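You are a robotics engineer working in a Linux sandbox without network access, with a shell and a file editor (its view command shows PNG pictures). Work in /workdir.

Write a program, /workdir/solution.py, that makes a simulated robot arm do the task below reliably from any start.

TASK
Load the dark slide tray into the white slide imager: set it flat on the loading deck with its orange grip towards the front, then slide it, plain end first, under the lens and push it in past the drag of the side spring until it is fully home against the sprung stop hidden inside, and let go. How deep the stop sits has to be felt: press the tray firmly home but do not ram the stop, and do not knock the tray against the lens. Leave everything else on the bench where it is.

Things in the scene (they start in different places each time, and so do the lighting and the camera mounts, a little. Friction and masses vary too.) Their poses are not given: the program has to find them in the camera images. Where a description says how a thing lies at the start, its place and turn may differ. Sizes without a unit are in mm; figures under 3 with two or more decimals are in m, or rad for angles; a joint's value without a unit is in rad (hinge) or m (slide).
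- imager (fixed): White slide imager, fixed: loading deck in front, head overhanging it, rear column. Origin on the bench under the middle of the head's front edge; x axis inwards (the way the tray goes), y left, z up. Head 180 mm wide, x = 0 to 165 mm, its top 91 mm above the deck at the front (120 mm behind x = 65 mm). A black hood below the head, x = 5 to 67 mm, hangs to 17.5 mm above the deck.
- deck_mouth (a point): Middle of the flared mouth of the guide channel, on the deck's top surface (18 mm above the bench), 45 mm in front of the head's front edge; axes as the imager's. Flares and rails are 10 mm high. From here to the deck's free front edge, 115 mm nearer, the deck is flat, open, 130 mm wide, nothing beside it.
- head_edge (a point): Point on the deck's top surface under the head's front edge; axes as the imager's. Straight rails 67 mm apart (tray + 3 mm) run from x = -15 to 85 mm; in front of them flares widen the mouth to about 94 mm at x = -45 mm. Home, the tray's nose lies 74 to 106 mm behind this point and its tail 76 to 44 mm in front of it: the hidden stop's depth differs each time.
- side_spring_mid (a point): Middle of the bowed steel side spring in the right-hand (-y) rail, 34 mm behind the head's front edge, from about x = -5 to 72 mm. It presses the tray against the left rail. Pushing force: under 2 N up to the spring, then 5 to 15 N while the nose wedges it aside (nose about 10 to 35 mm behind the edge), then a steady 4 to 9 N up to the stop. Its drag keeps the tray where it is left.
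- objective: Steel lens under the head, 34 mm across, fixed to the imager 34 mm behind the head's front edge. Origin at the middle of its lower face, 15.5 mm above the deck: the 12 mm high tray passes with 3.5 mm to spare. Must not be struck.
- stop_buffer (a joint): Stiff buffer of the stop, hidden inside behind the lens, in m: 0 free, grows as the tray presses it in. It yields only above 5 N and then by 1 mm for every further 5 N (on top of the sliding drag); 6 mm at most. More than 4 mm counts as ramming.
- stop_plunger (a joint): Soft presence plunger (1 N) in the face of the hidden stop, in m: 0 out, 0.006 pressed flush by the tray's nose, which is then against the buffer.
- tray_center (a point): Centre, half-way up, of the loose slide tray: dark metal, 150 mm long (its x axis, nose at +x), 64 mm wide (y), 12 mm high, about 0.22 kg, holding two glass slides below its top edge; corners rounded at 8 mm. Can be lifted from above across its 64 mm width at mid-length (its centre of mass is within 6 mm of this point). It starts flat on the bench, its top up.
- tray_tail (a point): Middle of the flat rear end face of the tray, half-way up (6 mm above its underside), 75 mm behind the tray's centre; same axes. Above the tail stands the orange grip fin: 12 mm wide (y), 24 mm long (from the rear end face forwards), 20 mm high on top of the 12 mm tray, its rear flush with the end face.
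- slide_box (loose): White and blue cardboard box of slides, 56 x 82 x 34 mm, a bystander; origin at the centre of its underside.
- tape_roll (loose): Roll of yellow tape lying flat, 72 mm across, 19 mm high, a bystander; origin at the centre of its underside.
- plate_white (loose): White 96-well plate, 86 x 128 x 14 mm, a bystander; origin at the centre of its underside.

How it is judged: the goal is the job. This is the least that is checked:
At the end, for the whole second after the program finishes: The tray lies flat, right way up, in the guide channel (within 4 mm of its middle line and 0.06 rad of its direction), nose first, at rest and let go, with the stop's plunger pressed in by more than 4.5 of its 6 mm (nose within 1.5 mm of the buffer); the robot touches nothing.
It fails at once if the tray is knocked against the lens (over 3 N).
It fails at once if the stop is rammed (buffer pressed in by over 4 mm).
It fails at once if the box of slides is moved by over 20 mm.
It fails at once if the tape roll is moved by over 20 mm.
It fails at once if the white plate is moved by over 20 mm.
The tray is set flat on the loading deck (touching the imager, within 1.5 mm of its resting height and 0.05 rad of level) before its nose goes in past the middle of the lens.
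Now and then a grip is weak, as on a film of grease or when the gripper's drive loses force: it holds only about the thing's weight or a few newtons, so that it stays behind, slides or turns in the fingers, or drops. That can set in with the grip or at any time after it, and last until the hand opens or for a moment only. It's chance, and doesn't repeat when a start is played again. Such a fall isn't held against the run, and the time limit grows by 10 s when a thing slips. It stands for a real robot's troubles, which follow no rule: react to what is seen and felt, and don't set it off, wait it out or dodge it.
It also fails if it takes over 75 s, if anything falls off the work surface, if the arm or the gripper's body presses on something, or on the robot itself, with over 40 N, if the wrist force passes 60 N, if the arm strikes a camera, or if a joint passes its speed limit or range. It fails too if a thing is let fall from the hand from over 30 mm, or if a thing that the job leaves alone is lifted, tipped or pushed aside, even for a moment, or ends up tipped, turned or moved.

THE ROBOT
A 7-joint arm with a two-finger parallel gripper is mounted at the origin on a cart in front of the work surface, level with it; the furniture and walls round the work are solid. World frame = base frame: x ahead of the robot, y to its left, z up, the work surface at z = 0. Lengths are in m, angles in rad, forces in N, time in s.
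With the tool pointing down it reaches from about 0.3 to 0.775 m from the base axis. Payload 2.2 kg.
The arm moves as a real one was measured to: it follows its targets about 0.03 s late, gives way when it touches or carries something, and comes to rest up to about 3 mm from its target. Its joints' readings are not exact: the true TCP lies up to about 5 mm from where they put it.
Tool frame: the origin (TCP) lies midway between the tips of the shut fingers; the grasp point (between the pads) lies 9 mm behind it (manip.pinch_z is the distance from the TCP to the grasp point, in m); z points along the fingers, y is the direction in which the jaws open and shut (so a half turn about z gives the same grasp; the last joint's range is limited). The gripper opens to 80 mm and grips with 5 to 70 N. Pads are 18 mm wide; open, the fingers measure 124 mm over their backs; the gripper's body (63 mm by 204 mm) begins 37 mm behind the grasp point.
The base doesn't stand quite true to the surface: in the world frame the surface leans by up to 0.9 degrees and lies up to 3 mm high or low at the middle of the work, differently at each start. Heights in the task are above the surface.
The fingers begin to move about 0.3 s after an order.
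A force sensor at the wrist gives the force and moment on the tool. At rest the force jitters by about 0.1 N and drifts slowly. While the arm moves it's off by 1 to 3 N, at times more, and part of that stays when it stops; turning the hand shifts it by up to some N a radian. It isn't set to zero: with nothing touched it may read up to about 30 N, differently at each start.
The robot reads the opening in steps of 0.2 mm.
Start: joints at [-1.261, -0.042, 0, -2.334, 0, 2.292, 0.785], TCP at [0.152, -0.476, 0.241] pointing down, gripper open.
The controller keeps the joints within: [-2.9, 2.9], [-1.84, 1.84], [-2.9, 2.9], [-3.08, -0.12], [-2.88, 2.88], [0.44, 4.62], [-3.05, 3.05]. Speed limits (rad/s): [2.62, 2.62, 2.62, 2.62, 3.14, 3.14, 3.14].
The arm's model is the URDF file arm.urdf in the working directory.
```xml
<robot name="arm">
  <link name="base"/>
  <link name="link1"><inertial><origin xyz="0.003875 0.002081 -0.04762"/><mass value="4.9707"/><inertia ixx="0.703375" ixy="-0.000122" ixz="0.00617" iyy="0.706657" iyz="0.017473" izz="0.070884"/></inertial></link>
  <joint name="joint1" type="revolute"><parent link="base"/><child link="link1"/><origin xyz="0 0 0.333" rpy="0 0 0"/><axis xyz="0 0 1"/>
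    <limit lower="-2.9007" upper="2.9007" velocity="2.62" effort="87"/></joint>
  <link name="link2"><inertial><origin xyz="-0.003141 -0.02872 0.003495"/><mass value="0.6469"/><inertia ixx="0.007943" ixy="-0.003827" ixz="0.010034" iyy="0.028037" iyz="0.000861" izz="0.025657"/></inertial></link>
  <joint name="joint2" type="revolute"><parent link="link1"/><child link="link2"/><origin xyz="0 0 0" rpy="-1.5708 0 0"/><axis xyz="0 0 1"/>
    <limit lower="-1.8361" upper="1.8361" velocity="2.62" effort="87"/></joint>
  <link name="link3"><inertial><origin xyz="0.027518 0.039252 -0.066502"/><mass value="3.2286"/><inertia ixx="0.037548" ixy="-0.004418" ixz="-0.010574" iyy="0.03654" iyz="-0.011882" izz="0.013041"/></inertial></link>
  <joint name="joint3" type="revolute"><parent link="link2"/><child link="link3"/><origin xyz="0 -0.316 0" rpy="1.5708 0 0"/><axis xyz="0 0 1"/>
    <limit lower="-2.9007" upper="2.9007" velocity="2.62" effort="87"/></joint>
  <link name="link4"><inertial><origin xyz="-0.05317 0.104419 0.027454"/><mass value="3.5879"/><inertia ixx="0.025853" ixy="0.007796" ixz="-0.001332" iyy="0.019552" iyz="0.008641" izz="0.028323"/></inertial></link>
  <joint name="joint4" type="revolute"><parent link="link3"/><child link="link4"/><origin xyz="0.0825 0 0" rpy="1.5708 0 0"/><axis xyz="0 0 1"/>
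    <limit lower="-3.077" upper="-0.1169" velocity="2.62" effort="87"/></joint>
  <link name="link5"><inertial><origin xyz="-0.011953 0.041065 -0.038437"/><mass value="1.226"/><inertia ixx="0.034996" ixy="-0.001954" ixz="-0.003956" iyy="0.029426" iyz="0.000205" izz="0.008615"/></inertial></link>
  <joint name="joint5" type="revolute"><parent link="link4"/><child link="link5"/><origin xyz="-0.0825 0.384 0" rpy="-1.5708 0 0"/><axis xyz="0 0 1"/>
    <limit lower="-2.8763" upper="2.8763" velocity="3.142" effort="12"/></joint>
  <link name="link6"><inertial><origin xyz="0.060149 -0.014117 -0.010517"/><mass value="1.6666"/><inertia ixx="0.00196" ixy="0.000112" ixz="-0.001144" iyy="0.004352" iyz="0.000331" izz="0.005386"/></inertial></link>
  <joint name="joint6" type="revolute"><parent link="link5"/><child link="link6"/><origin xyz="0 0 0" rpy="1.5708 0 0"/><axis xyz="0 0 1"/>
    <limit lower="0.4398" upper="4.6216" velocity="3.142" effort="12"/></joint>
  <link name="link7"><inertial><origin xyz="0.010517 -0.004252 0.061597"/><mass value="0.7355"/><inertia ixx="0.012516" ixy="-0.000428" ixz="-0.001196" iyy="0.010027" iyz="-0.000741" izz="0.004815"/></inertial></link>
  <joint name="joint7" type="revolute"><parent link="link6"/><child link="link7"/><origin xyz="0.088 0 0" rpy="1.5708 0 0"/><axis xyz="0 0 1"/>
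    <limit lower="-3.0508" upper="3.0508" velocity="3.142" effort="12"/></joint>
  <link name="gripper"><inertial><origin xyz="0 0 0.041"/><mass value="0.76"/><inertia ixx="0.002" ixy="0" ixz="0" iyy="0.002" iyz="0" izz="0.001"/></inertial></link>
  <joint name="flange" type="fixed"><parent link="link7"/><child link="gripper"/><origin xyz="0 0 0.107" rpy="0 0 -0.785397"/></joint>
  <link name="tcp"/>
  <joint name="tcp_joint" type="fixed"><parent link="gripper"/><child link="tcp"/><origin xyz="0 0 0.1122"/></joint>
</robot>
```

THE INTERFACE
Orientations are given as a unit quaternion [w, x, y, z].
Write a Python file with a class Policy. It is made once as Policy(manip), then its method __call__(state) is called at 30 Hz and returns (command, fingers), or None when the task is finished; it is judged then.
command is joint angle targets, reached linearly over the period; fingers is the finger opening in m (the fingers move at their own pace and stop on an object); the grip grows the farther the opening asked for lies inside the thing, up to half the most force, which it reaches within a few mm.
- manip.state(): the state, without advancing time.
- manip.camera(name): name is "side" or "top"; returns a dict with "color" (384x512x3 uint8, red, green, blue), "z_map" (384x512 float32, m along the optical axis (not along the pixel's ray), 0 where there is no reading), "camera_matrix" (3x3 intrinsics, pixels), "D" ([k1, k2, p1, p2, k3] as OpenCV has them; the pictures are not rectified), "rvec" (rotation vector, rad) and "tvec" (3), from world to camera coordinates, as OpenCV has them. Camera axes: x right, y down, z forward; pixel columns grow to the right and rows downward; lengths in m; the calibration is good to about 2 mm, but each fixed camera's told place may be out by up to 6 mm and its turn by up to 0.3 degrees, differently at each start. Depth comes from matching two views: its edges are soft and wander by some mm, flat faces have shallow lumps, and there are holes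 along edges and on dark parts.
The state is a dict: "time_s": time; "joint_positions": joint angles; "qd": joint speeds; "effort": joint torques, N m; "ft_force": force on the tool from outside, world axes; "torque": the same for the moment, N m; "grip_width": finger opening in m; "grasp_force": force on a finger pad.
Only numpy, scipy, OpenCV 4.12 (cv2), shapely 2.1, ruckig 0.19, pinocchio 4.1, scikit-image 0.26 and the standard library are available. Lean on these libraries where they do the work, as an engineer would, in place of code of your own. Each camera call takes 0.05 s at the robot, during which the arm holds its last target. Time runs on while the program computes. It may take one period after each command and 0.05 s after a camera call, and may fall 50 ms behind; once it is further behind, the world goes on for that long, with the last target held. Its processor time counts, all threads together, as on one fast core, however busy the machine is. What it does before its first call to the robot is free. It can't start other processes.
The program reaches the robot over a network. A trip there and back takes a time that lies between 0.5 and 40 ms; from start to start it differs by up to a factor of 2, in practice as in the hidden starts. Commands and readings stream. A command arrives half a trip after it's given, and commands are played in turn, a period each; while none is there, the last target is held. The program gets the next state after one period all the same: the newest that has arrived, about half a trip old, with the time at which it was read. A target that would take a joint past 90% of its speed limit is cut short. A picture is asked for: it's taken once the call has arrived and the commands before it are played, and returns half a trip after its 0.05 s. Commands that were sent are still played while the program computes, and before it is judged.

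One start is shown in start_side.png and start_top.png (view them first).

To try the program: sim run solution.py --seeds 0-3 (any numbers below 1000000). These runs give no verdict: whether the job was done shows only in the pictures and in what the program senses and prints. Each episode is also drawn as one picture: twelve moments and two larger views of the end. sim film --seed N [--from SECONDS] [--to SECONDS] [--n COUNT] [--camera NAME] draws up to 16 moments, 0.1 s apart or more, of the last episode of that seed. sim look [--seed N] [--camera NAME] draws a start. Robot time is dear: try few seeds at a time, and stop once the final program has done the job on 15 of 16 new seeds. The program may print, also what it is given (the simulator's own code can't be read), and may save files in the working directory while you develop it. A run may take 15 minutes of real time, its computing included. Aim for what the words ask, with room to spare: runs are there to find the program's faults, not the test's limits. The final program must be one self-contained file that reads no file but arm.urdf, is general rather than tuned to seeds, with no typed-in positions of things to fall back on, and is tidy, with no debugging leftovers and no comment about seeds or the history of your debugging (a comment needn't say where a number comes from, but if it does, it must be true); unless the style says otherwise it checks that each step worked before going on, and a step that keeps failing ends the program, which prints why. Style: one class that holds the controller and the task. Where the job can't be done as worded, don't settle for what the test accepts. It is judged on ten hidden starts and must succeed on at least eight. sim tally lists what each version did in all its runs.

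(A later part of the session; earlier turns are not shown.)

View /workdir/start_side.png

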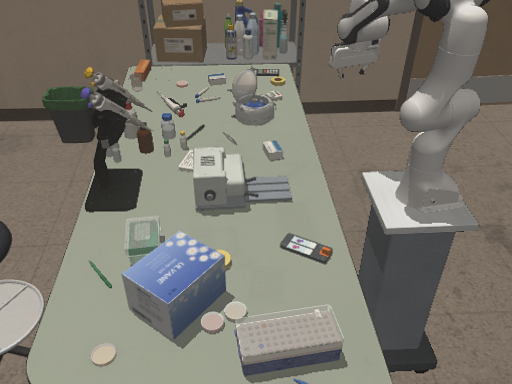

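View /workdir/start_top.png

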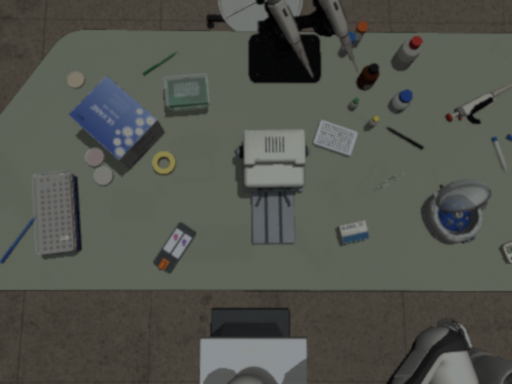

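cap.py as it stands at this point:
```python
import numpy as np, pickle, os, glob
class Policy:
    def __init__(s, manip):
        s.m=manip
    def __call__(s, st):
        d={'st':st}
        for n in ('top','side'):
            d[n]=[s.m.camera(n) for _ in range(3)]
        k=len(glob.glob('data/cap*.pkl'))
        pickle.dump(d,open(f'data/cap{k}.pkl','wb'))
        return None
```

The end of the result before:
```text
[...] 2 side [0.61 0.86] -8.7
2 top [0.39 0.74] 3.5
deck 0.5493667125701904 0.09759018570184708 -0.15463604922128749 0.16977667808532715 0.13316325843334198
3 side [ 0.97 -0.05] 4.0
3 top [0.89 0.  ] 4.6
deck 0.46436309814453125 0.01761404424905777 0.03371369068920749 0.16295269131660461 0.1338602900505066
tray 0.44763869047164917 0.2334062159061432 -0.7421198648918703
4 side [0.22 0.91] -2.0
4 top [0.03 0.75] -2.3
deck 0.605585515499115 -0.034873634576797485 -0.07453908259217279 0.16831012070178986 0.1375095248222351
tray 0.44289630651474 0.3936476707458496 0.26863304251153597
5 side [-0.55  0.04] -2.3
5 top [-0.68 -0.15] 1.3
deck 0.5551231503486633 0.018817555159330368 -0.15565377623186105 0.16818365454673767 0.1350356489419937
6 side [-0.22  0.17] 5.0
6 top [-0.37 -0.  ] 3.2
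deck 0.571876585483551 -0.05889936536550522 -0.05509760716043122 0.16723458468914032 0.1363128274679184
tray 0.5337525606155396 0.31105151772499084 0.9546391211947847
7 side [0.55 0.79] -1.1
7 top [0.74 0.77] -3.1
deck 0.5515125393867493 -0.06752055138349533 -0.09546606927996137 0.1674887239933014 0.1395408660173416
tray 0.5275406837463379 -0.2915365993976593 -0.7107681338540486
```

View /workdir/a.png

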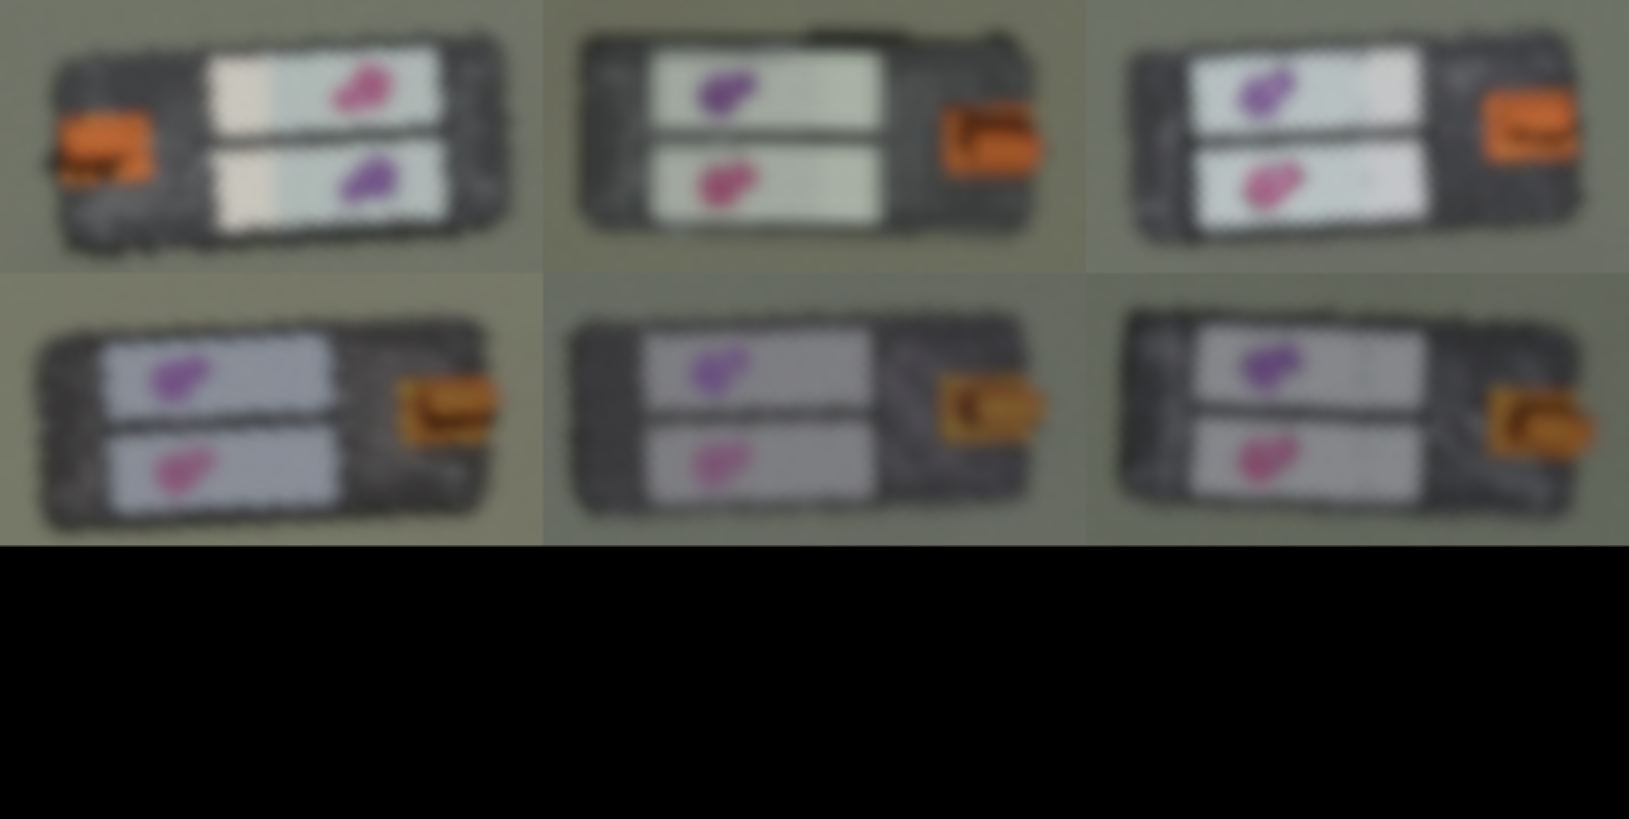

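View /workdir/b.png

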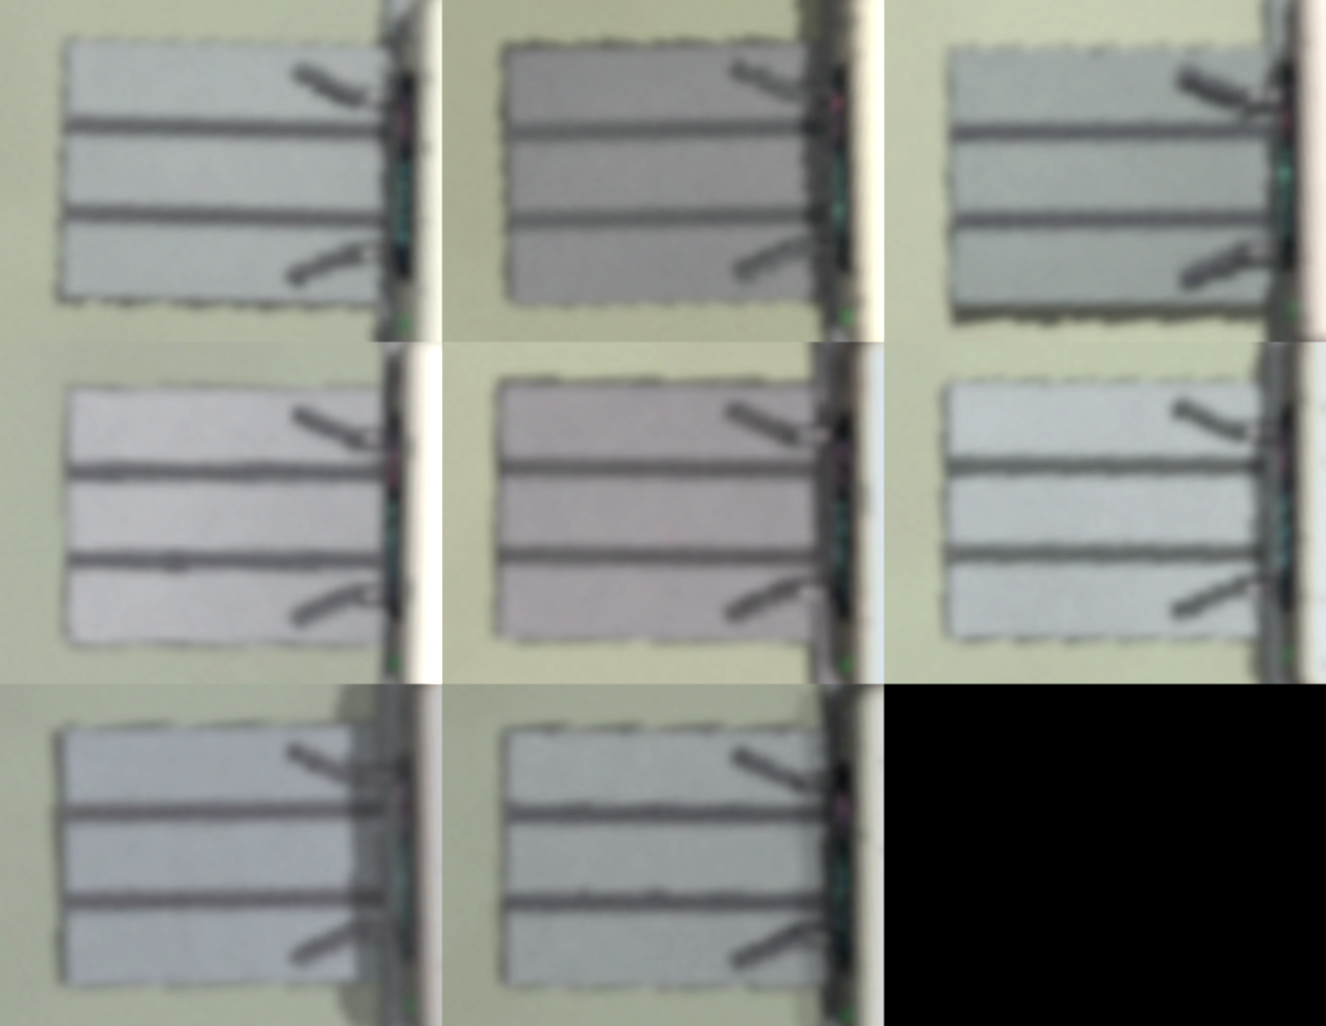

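```bash
cd /workdir; cat > solution.py <<'E'
"""Load the slide tray into the slide imager.

The top camera finds the imager and the tray. Three light touches on the deck tie the
camera's frame to the arm's. The tray is carried low, set on the deck and looked at again,
then pushed by its tail with the shut fingers until the stop is felt.

Poses are 4x4 matrices. "Seen" poses are in the frame of the camera's told calibration;
adding `Policy.shift` turns them into the frame of the arm's joint readings.
"""
from collections import deque

import cv2
import numpy as np
import pinocchio as pin
from scipy.optimize import least_squares
from scipy.spatial.transform import Rotation
from scipy.special import expit

DT = 1 / 30
X, Y, Z = np.eye(3)

# Imager, in its own axes, from the point of the deck under the head's front edge.
DECK_HEIGHT = 0.018
DECK_FRONT = -0.160
DECK_HALF_WIDTH = 0.065
STRIPE_Y, STRIPE_HALF_WIDTH = 0.022, 0.0025
NOSE_HOME = (0.074, 0.106)
NOSE_PAST_SPRING = 0.045
SET_DOWN_X = -0.123

# Tray, in its own axes, from the middle of its underside.
TRAY_HALF_LENGTH, TRAY_HALF_WIDTH, TRAY_HEIGHT = 0.075, 0.032, 0.012
FIN_X, FIN_MID_HEIGHT = -0.063, 0.020
SLIDE_X, SLIDE_Y, SLIDE_HALF_SIZE = 0.014, 0.0152, (0.038, 0.0128)

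# Hand.
OPEN, GRIP, SHUT = 0.080, 0.050, 0.0
TIP_HALF_WIDTH = 0.009
TIP_HALF_THICKNESS = 0.012
PUSH_TILT = 0.17
PUSH_HEIGHT = 0.0055
TRAVEL_HEIGHT = 0.16

# Forces, N.
TOUCH_FORCE = 4.0
BUMP_FORCE = 10.0
HOME_FORCE = 10.0
JAM_FORCE = 24.0


class Failure(Exception):
    """A step went wrong; the message says how."""


def pose(position=(0, 0, 0), yaw=0.0, pitch=0.0, roll=0.0):
    matrix = np.eye(4)
    matrix[:3, :3] = pin.rpy.rpyToMatrix(float(roll), float(pitch), float(yaw))
    matrix[:3, 3] = position
    return matrix


def moved(matrix, offset):
    return pose(offset) @ matrix


def yaw_of(matrix):
    return np.arctan2(matrix[1, 0], matrix[0, 0])


def wrap(angle):
    return (angle + np.pi) % (2 * np.pi) - np.pi


def local(frame, points):
    return (points - frame[:3, 3]) @ frame[:3, :3]


def world(frame, points):
    return np.asarray(points) @ frame[:3, :3].T + frame[:3, 3]


def soft_box(x, y, half_x, half_y):
    """A rectangle about the origin, blurred about as much as the picture is."""
    blur = 0.0012
    return ((expit((x + half_x) / blur) - expit((x - half_x) / blur))
            * (expit((y + half_y) / blur) - expit((y - half_y) / blur)))


def ease(fraction):
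    return fraction ** 3 * (10 - 15 * fraction + 6 * fraction ** 2)


class Policy:
    def __init__(self, manip):
        self.manip = manip
        self.model = pin.buildModelFromUrdf("arm.urdf")
        self.data = self.model.createData()
        self.tcp_frame = self.model.getFrameId("tcp")
        self.state = None
        self.forces = deque(maxlen=8)
        self.sent = deque(maxlen=4)
        self.trim = np.zeros(3)
        self.shift = np.zeros(3)
        self.fingers = OPEN
        self.bench = None
        self.steps = self.run()

    def __call__(self, state):
        self.state = state
        self.forces.append(np.array(state["ft_force"]))
        try:
            return next(self.steps, None)
        except Failure as failure:
            print(f"Gave up: {failure}")
            return None

    # ------------------------------------------------------------------ task

    def run(self):
        self.q = np.array(self.state["joint_positions"])
        self.q_clear = self.q.copy()
        self.goal = self.forward(self.q)
        self.look()
        self.deck_seen = self.find_deck()
        tray = self.find_tray()
        yield from self.register(side=-np.sign(local(self.deck_seen, tray[:3, 3])[1]))

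        for _ in range(5):
            try:
                if self.lined_up(tray):
                    tail = yield from self.push_home(tray)
                    yield from self.step_back_and_look()
                    self.check_home(tail)
                    return
                yield from self.pick(tray)
                yield from self.carry_to_deck()
            except Failure as failure:
                print(f"{self.state['time_s']:.1f} s: {failure}")
            yield from self.step_back_and_look()
            tray = self.find_tray()
        raise Failure("the tray is not home after repeated tries")

    def register(self, side):
        """Touch the deck's top, front and one side to learn the camera-to-arm shift."""
        deck = self.deck_seen
        self.fingers = SHUT
        inset, gap, depth = DECK_FRONT + 0.018, 0.016, -0.008
        front = DECK_FRONT - TIP_HALF_WIDTH
        flank = side * (DECK_HALF_WIDTH + TIP_HALF_THICKNESS)
        lane = side * (DECK_HALF_WIDTH - 0.025)

        def at(x, y, z):
            return self.hand(moved(deck, self.shift), (x, y, z))

        def touch(direction, expected):
            direction = deck[:3, :3] @ direction
            contact = yield from self.feel(direction, 2 * gap)
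            self.shift += direction * (direction @ (contact - at(*expected)[:3, 3]))

        yield from self.swing_to(at(inset, lane, 0.09))
        yield from self.move(at(inset, lane, gap))
        yield from touch(-Z, (inset, lane, 0))
        yield from self.move(at(inset, lane, 0.008))
        yield from self.move(at(front - gap, lane, 0.008))
        yield from self.move(at(front - gap, lane, depth))
        yield from touch(X, (front, lane, depth))
        yield from self.move(at(front - 0.008, lane, depth))
        yield from self.move(at(front - 0.008, flank + side * gap, depth))
        yield from self.move(at(inset, flank + side * gap, depth))
        yield from touch(-side * Y, (inset, flank, depth))
        yield from self.move(at(inset, flank + side * 0.008, depth))
        yield from self.move(at(inset, flank + side * 0.008, 0.08))
        self.deck = moved(deck, self.shift)

    def pick(self, tray_seen):
        """Grip the tray across its middle."""
        tray = moved(tray_seen, self.shift)
        turn = wrap(yaw_of(self.deck) - yaw_of(tray))
        bearing = np.arctan2(tray[1, 3], tray[0, 3])

        def wrist_need(flipped):
            yaw = yaw_of(self.deck) + flipped * np.pi
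            return max(abs(np.pi / 4 - yaw), abs(np.pi / 4 + bearing - (yaw - turn)))

        self.flipped = min((False, True), key=wrist_need)
        self.fingers = OPEN
        yield from self.swing_to(self.hand(tray, (0, 0, 0.08), self.flipped))
        yield from self.move(self.hand(tray, (0, 0, 0.022), self.flipped))
        grasp = self.hand(tray, (0, 0, 0.0025), self.flipped)
        yield from self.wait(0.2)
        yield from self.move(grasp, speed=0.04, limit=6.0)
        yield from self.wait(0.2)
        yield from self.set_fingers(GRIP)
        if not self.holding():
            yield from self.set_fingers(OPEN)
            raise Failure("the fingers missed the tray")
        self.grip_offset = local(tray, self.tcp()[:3, 3])

    def carry_to_deck(self):
        """Carry the tray just clear of the deck, bring it in from the side and set it down."""
        start = local(self.deck, self.goal[:3, 3])
        rest = self.grip_offset[2]
        height = max(start[2] + 0.008, rest + 0.012)
        route = [moved(self.goal, self.deck[:3, 2] * (height - start[2]))]
        if abs(start[1]) > 0.15:
            beside = np.sign(start[1]) * 0.16
            route.append(self.hand(self.deck, (SET_DOWN_X - 0.005, beside, height), self.flipped))
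        route.append(self.hand(self.deck, (SET_DOWN_X, 0, height), self.flipped))
        trouble = None
        for waypoint in route:
            before = self.goal
            if not (yield from self.move(waypoint, speed=0.15, limit=BUMP_FORCE, carrying=True)):
                trouble = "the tray bumped into something" if self.holding() else "the tray slipped out"
                break
        if self.holding():
            if trouble:
                back = before[:3, 3] - self.goal[:3, 3]
                back *= min(1, 0.03 / max(np.linalg.norm(back), 1e-6))
                yield from self.move(moved(self.goal, back))
            yield from self.feel(-Z, self.tcp()[2, 3] + 0.02, force=7.0)
            yield from self.move(moved(self.tcp(), 0.0005 * Z))
        yield from self.set_fingers(OPEN)
        if trouble:
            raise Failure(trouble)

    def lined_up(self, tray_seen):
        """Whether the tray lies flat on the deck with its nose aimed at the channel."""
        tray = np.linalg.inv(self.deck_seen) @ tray_seen
        nose = world(tray, TRAY_HALF_LENGTH * X)
        return (abs(tray[2, 3]) < 0.005 and tray[2, 2] > np.cos(0.06) and tray[0, 3] > DECK_FRONT
                and abs(nose[1]) < 0.008 and abs(yaw_of(tray)) < 0.1)

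    def push_home(self, tray_seen):
        """Push the tray's tail until the stop is felt; return the tail's x on the deck."""
        tail = local(self.deck_seen, world(tray_seen, -TRAY_HALF_LENGTH * X))
        lead = TIP_HALF_WIDTH * np.cos(PUSH_TILT)

        def at(x, y, z=PUSH_HEIGHT):
            return self.hand(self.deck, (x - lead, y, z), tilt=PUSH_TILT)

        self.fingers = SHUT
        x = tail[0] - 0.012
        yield from self.swing_to(at(x, tail[1], 0.08))
        yield from self.move(at(x, tail[1]), limit=BUMP_FORCE)
        yield from self.wait(0.3)

        inwards = self.deck[:3, 0]
        zero = self.force(6)
        drags, speed, home = [], 0.0, False
        while True:
            nose = local(self.deck, self.tcp()[:3, 3])[0] + lead + 2 * TRAY_HALF_LENGTH
            push = (zero - self.force(2)) @ inwards
            if NOSE_PAST_SPRING < nose < NOSE_HOME[0] - 0.010:
                drags.append(push)
            elif nose >= NOSE_HOME[0] - 0.010 and drags and push > np.median(drags) + HOME_FORCE:
                home = True
                break
            if push > JAM_FORCE or nose > NOSE_HOME[1] + 0.010:
                break
            speed = min(speed + 0.15 * DT, np.interp(nose, (-0.005, 0.005, 0.055, 0.065), (0.04, 0.03, 0.03, 0.012)))
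            x += speed * DT
            y = np.interp(nose, (-0.04, 0.01), (tail[1], 0.001))
            yield self.command(at(x, y), trim_axes=Z)
        yield from self.wait(0.3, trim_axes=Z)
        self.info = (nose, push, np.median(drags) if drags else None, (zero - self.force(4)) @ inwards)
        yield from self.move(moved(self.goal, -0.025 * inwards))
        if not home:
            raise Failure(f"no stop felt: {push:.0f} N with the nose {nose * 1000:.0f} mm in")
        return nose - 2 * TRAY_HALF_LENGTH

    def check_home(self, tail):
        """The orange fin must be seen where the tail was left."""
        fins = [local(self.deck_seen, fin) for fin in self.find_fins(DECK_HEIGHT + FIN_MID_HEIGHT)]
        expected = np.array([tail + TRAY_HALF_LENGTH + FIN_X, 0])
        self.fin_err = [fin[:2] - expected for fin in fins]
        if not any(np.linalg.norm(fin[:2] - expected) < 0.008 for fin in fins):
            raise Failure("the tray is not seen where it was left")
        print(f"Tray home, nose {(tail + 2 * TRAY_HALF_LENGTH) * 1000:.0f} mm behind the head's edge.")

    def step_back_and_look(self):
        yield from self.move(moved(self.goal, max(0, TRAVEL_HEIGHT - self.goal[2, 3]) * Z), speed=0.3)
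        yield from self.move_joints(self.q_clear)
        self.look()

    # ---------------------------------------------------------------- vision

    def look(self):
        """Average a few top pictures into colours, pixel rays and heights above the bench."""
        shots = [self.manip.camera("top") for _ in range(2)]
        shot = shots[0]
        self.colour = np.mean([s["color"] for s in shots], axis=0)
        depths = np.array([s["z_map"] for s in shots])
        depth = depths.sum(0) / np.maximum((depths > 0).sum(0), 1)
        if self.bench is None:
            rows, columns = np.indices(depth.shape, dtype=float)
            rays = cv2.undistortPoints(np.dstack([columns, rows]).reshape(-1, 1, 2),
                                       shot["camera_matrix"], shot["D"]).reshape(*depth.shape, 2)
            rotation = cv2.Rodrigues(shot["rvec"])[0]
            self.rays = np.dstack([rays, np.ones(depth.shape)]) @ rotation
            self.eye = -rotation.T @ shot["tvec"]
        points = self.eye + self.rays * depth[..., None]
        reach = np.hypot(points[..., 0], points[..., 1])
        self.in_work = (depth > 0) & (points[..., 0] > 0.2) & (reach < 0.9) & (points[..., 2] > -0.03)
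        if self.bench is None:
            self.bench = self.fit_plane(points[self.in_work & (points[..., 2] < 0.03)][::5])
        self.points = local(self.bench, points)

    @staticmethod
    def fit_plane(points):
        """A frame whose xy plane runs through the points, outliers aside."""
        design = np.c_[points[:, :2], np.ones(len(points))]
        keep = np.ones(len(points), bool)
        for tolerance in (0.015, 0.008, 0.006, 0.005, 0.005):
            a, b, c = np.linalg.lstsq(design[keep], points[keep, 2], rcond=None)[0]
            keep = np.abs(design @ (a, b, c) - points[:, 2]) < tolerance
        return pose(c * Z, pitch=-np.arctan(a), roll=np.arctan(b))

    def on_plane(self, frame, rays):
        """Where pixel rays meet the frame's xy plane, in that frame."""
        eye, rays = local(frame, self.eye), rays @ frame[:3, :3]
        return eye - rays * (eye[2] / rays[..., 2:])

    def fit_pattern(self, frame, region, layers):
        """Slide and turn a frame in its plane until flat-coloured layers match the picture.

        Returns the frame and the share of the picture's variance that the layers explain.
        """
        spots = self.on_plane(frame, self.rays[self.in_view(frame)])
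        colours = self.colour[self.in_view(frame)]
        step = np.zeros(3)
        for _ in range(2):
            chosen = region(*local(pose((*step[:2], 0), step[2]), spots).T[:2])
            seen = colours[chosen]

            def residual(p):
                x, y, _ = local(pose((*p[:2], 0), p[2]), spots[chosen]).T
                design = np.column_stack([np.ones_like(x), *layers(x, y)])
                return (design @ np.linalg.lstsq(design, seen, rcond=None)[0] - seen).ravel()

            fit = least_squares(residual, step, x_scale=(0.001, 0.001, 0.02), max_nfev=15, ftol=1e-4)
            step = fit.x
        return frame @ pose((*step[:2], 0), step[2]), 1 - np.mean(fit.fun ** 2) / seen.var(0).mean()

    def in_view(self, frame):
        """The pixels that look within about 0.2 m of a frame's origin."""
        towards = frame[:3, 3] - self.eye
        slopes = self.rays[..., :2] / self.rays[..., 2:] - towards[:2] / towards[2]
        return np.abs(slopes * towards[2]).max(-1) < 0.2

    def find_deck(self):
        """Match the imager's shape in a height map, then the deck's stripes in colour."""
        cell, half, size = 0.005, 40, 360
        points = self.points[self.in_work]
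        index = np.clip(np.round(points[:, :2] / cell).astype(int) + (0, size // 2), 0, size - 1)
        total, count = np.zeros((2, size, size), np.float32)
        np.add.at(total, tuple(index.T), np.sqrt(np.clip(points[:, 2], 0.004, 0.14)))
        np.add.at(count, tuple(index.T), 1)
        relief = np.where(count > 0, total / np.maximum(count, 1), np.sqrt(0.004)).astype(np.float32)[:180]

        grid = np.dstack([*(np.indices((2 * half + 1,) * 2) - half) * cell, np.zeros((2 * half + 1,) * 2)])
        best = (np.inf,)
        for yaw in np.arange(-0.9, 0.9, 0.04):
            x, y, _ = np.moveaxis(local(pose(yaw=yaw), grid), -1, 0)
            shape = np.full(x.shape, 0.004)
            shape[(x > DECK_FRONT) & (x < 0) & (np.abs(y) < DECK_HALF_WIDTH)] = DECK_HEIGHT
            head = (x >= 0) & (x < 0.165) & (np.abs(y) < 0.09)
            shape[head] = DECK_HEIGHT + np.where(x[head] < 0.065, 0.091, 0.120)
            mask = (x > DECK_FRONT - 0.025) & (x < 0.165) & (np.abs(y) < 0.11)
            cost = cv2.matchTemplate(relief, np.sqrt(shape).astype(np.float32), cv2.TM_SQDIFF,
                                     mask=mask.astype(np.float32)) / mask.sum()
            row, column = np.unravel_index(cost.argmin(), cost.shape)
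            best = min(best, (cost[row, column], (row + half) * cell, (column + half - size // 2) * cell, yaw))
        _, x, y, yaw = best

        def region(x, y):
            return (x > DECK_FRONT - 0.015) & (x < -0.055) & (np.abs(y) < DECK_HALF_WIDTH - 0.010)

        def layers(x, y):
            return (soft_box(x, y, -DECK_FRONT, DECK_HALF_WIDTH),
                    soft_box(x, np.abs(y) - STRIPE_Y, -DECK_FRONT, STRIPE_HALF_WIDTH),
                    soft_box(x - DECK_FRONT + 0.001, y, 0.001, DECK_HALF_WIDTH))

        coarse = self.bench @ pose((x, y, DECK_HEIGHT), yaw)
        deck, quality = self.fit_pattern(coarse, region, layers)
        self.dbg = (best[0], quality, local(coarse, deck[:3, 3]), yaw_of(deck) - yaw_of(coarse))
        if quality < 0.6:
            raise Failure("the imager's deck was not found")
        return deck

    def find_fins(self, height=None):
        """Centres of the small, low orange patches, at a given or else the measured height."""
        red, green, blue = np.moveaxis(self.colour, -1, 0)
        orange = (red > 1.25 * green) & (green > 1.2 * blue) & (red > 2 * blue) & (red > 35)
        count, labels = cv2.connectedComponents(orange.astype(np.uint8))
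        fins = []
        for label in range(1, count):
            patch = (labels == label) & self.in_work
            if 12 < patch.sum() < 200 and np.median(self.points[patch, 2]) < 0.08:
                level = self.bench @ pose((height or np.median(self.points[patch, 2])) * Z)
                fins.append(world(level, self.on_plane(level, self.rays[patch]).mean(0)))
        return fins

    def find_tray(self):
        """From each orange patch, search for the two bright slides on the dark tray."""
        def region(x, y):
            return (x > -0.040) & (x < TRAY_HALF_LENGTH - 0.008) & (np.abs(y) < TRAY_HALF_WIDTH - 0.001)

        def slides(x, y):
            return soft_box(x - SLIDE_X, np.abs(y) - SLIDE_Y, *SLIDE_HALF_SIZE)

        def layers(x, y):
            return slides(x, y), soft_box(x - 0.027, np.abs(y) - SLIDE_Y, 0.008, 0.006)

        found = []
        for fin in self.find_fins():
            centre = local(self.bench, fin)
            near = self.in_work & (np.linalg.norm(self.points[..., :2] - centre[:2], axis=-1) < 0.15)
            points, brightness = self.points[near], self.colour[near].sum(-1)
            guesses = []
            for yaw in np.arange(-np.pi, np.pi, 0.05):
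                frame = pose((*centre[:2], 0), yaw) @ pose(-FIN_X * X)
                x, y, _ = local(frame, points).T
                inside = region(x, y)
                if inside.sum() > 200:
                    guesses.append((np.corrcoef(slides(x[inside], y[inside]), brightness[inside])[0, 1], frame))
            if not guesses:
                continue
            frame = max(guesses, key=lambda guess: guess[0])[1]
            spots = local(frame, points)
            top = spots[(np.abs(spots[:, 0] - 0.012) < 0.055) & (np.abs(spots[:, 1]) < 0.024)]
            face, quality = self.fit_pattern(self.bench @ frame @ self.fit_plane(top), region, layers)
            found.append((quality, face))
        quality, face = max(found, key=lambda item: item[0], default=(0, None))
        if quality < 0.6:
            raise Failure("the tray was not found lying top up")
        tray = np.linalg.inv(self.bench) @ face @ pose((0.001 - TRAY_HEIGHT) * Z)
        self.dbg = (quality, tray[:3, 3], pin.rpy.matrixToRpy(tray[:3, :3]))
        return self.bench @ self.settled(tray)

    def settled(self, tray):
        """Depth is lumpy: a tray measured nearly flat on the bench or the deck lies flat on it."""
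        over = local(self.deck_seen, world(self.bench, tray[:3, 3]))
        on_deck = over[0] > DECK_FRONT and abs(over[1]) < DECK_HALF_WIDTH
        level = DECK_HEIGHT if on_deck else 0.0
        if abs(tray[2, 3] - level) < 0.006 and abs(tray[2, 0]) < 0.07 and abs(tray[2, 1]) < 0.17:
            return pose((*tray[:2, 3], level), yaw_of(tray))
        return tray

    # ------------------------------------------------------------------- arm

    def forward(self, q):
        pin.framesForwardKinematics(self.model, self.data, q)
        return self.data.oMf[self.tcp_frame].homogeneous

    def inverse(self, target, q, iterations=4):
        """Damped least squares; the spare freedom keeps the elbow upright."""
        for _ in range(iterations):
            now = self.forward(q)
            error = np.r_[target[:3, 3] - now[:3, 3], pin.log3(target[:3, :3] @ now[:3, :3].T), -q[2]]
            jacobian = np.vstack([
                pin.computeFrameJacobian(self.model, self.data, q, self.tcp_frame, pin.LOCAL_WORLD_ALIGNED),
                np.eye(7)[2]])
            step = np.linalg.solve(jacobian.T @ jacobian + 1e-5 * np.eye(7), jacobian.T @ error)
            q = np.clip(q + step / max(1, np.abs(step).max() / 0.3),
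                        self.model.lowerPositionLimit + 0.04, self.model.upperPositionLimit - 0.04)
        return q

    @staticmethod
    def hand(frame, point, flipped=False, tilt=0.0):
        """The tool pointing down at a point of a frame, jaws along its y, tips leading by `tilt`."""
        return frame @ pose(point, pitch=-tilt) @ pose(yaw=np.pi * flipped, roll=np.pi)

    def tcp(self):
        return self.forward(np.array(self.state["joint_positions"]))

    def force(self, samples):
        return np.mean(list(self.forces)[-samples:], axis=0)

    def holding(self):
        return abs(self.state["grip_width"] - 2 * TRAY_HALF_WIDTH) < 0.005

    def command(self, goal, trim_axes=(1, 1, 1)):
        """One period's command. A slow integrator takes out the arm's sag along `trim_axes`."""
        self.goal = goal
        self.sent.append(goal[:3, 3])
        if np.linalg.norm(self.sent[-1] - self.sent[0]) < 0.006:
            error = self.sent[0] - self.tcp()[:3, 3]
            self.trim = np.clip(self.trim + 0.12 * error * trim_axes, -0.006, 0.006)
        self.q = self.inverse(moved(goal, self.trim), self.q)
        return self.q, self.fingers

    def wait(self, seconds, trim_axes=(1, 1, 1)):
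        for _ in range(round(seconds / DT)):
            yield self.command(self.goal, trim_axes)

    def set_fingers(self, opening):
        self.fingers = opening
        yield from self.wait(0.8, trim_axes=0)

    def move_joints(self, target):
        start = self.q
        periods = int(max(0.6, np.max(np.abs(target - start) / self.model.velocityLimit) * 1.875 / 0.7) / DT)
        for k in range(1, periods + 1):
            self.q = start + ease(k / periods) * (target - start)
            yield self.q, self.fingers
        self.goal = moved(self.forward(self.q), -self.trim)
        self.sent.clear()
        self.sent.append(np.full(3, np.inf))

    def swing_to(self, goal):
        """A free move in joint space to a pose well above the bench."""
        seed = self.q_clear.copy()
        seed[0] = np.arctan2(goal[1, 3], goal[0, 3])
        seed[6] = wrap(np.pi / 4 + seed[0] - yaw_of(goal))
        target = self.inverse(moved(goal, self.trim), seed, iterations=30)
        if np.linalg.norm(self.forward(target)[:3, 3] - goal[:3, 3] - self.trim) > 0.002:
            raise Failure("a pose is out of reach")
        yield from self.move_joints(target)

    def move(self, goal, speed=0.2, limit=25.0, carrying=False):
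        """A straight move. Returns False if cut short by a force over `limit` or a lost grip."""
        start, zero = self.goal, self.force(3)
        travel = goal[:3, 3] - start[:3, 3]
        turn = pin.log3(goal[:3, :3] @ start[:3, :3].T)
        distance = np.linalg.norm(travel)
        seconds = max(0.2, 1.875 * distance / speed, np.sqrt(distance / 0.2), 1.875 * np.linalg.norm(turn) / 1.8)
        periods = int(np.ceil(seconds / DT))
        for k in range(1, periods + 1):
            if np.linalg.norm(self.force(2) - zero) > limit or (carrying and not self.holding()):
                return False
            share = ease(k / periods)
            between = moved(start, share * travel)
            between[:3, :3] = pin.exp3(share * turn) @ start[:3, :3]
            yield self.command(between)
        return True

    def feel(self, direction, distance, force=TOUCH_FORCE, speed=0.018):
        """Creep along a direction until something pushes back; return where the TCP then is."""
        yield from self.wait(0.2)
        start, zero = self.goal, self.force(4)
        for k in range(int(distance / speed / DT)):
            if (zero - self.force(1)) @ direction > force:
                return self.tcp()[:3, 3]
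            yield self.command(moved(start, direction * speed * DT * k), trim_axes=1 - direction ** 2)
        raise Failure("nothing was felt where a surface should be")
E
cat > off.py <<'E'
import pickle,glob,time,numpy as np,solution as S,sys
np.set_printoptions(precision=4,suppress=True)
class M:
    def __init__(s,l): s.l=l;s.i=0
    def camera(s,n): s.i+=1;return s.l[s.i%len(s.l)]
for k in range(8):
    d=pickle.load(open(f'data/cap{k}.pkl','rb'))
    p=S.Policy(M(d['top']));t=time.process_time();p.look();t1=time.process_time();p.deck_seen=p.find_deck();t2=time.process_time();print(k,p.deck_seen[:3,3],S.yaw_of(p.deck_seen),p.dbg);T=p.find_tray();print('   ',len(p.find_fins()),p.dbg,round(t1-t,2),round(t2-t1,2),round(time.process_time()-t2,2))
E
OMP_NUM_THREADS=1 OPENBLAS_NUM_THREADS=1 python3 off.py
```

```text
0 [ 0.6606 -0.0064  0.0197] -0.17683552503597846 (np.float64(0.0019818797537950964), np.float64(0.8823179663262516), array([ 0.0057, -0.0002,  0.    ]), np.float64(0.0031584226610271993))
    1 (np.float64(0.952474962419117), array([ 0.4363,  0.3083, -0.0004]), array([-0.015 ,  0.0029,  0.5686])) 0.29 1.72 0.24
1 [0.5877 0.0824 0.0171] 0.16290787907053322 (np.float64(0.001859136818677971), np.float64(0.8959201614987127), array([ 0.0021, -0.0029,  0.    ]), np.float64(0.02289721730364347))
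    1 (np.float64(0.9565361437286934), array([ 0.4951, -0.1756,  0.0002]), array([ 0.024 , -0.0031,  3.1227])) 0.27 1.34 0.16
2 [0.6312 0.083  0.0232] -0.14634627968252223 (np.float64(0.0019567256703242036), np.float64(0.8972133924053847), array([ 0.0065, -0.0009,  0.    ]), np.float64(-0.006356446204629218))
    1 (np.float64(0.947986822944067), array([ 0.5036,  0.3835, -0.0007]), array([0.0125, 0.0173, 1.5081])) 0.2 1.4 0.18
3 [0.5478 0.0185 0.0231] 0.03221535250973611 (np.float64(0.0019023221098575759), np.float64(0.8572471824897303), array([ 0.0031, -0.0016, -0.    ]), np.float64(0.012213129761565883))
    1 (np.float64(0.9606928573175102), array([ 0.4464,  0.2349, -0.0011]), array([0.0316, 0.0079, 2.4484])) 0.23 1.33 0.15
4 [ 0.6833 -0.0412  0.015 ] -0.08228999838270573 (np.float64(0.0019473967593999296), np.float64(0.8926439771259882), array([ 0.0034, -0.0008, -0.    ]), np.float64(-0.022294777345164184))
    1 (np.float64(0.9685950700632806), array([0.441 , 0.3897, 0.0003]), array([-0.0327,  0.0066, -2.8251])) 0.18 1.33 0.25
5 [0.6357 0.0079 0.0178] -0.1522725906847143 (np.float64(0.0018678631045954013), np.float64(0.8634446713265989), array([ 0.0058, -0.0012,  0.    ]), np.float64(0.02773827255141814))
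    1 (np.float64(0.9596950121892204), array([ 0.4274, -0.2787, -0.0008]), array([ 0.0006,  0.0263, -0.1489])) 0.2 1.44 0.22
6 [ 0.6526 -0.0628  0.0203] -0.04168687218648709 (np.float64(0.0019548056225530434), np.float64(0.8732920820950919), array([ 0.0026, -0.0026,  0.    ]), np.float64(0.018314477995806794))
    1 (np.float64(0.9613829763224155), array([0.5322, 0.3064, 0.0002]), array([-0.0447, -0.0092, -2.1579])) 0.22 1.44 0.17
7 [ 0.6322 -0.0771  0.0153] -0.09629045121961873 (np.float64(0.0019336169279074366), np.float64(0.8564309674201017), array([ 0.0026, -0.0016,  0.    ]), np.float64(0.003706360913187892))
    1 (np.float64(0.9589098361008143), array([ 0.5244, -0.2912,  0.0007]), array([-0.0052,  0.0016,  2.3928])) 0.14 1.96 0.25
```

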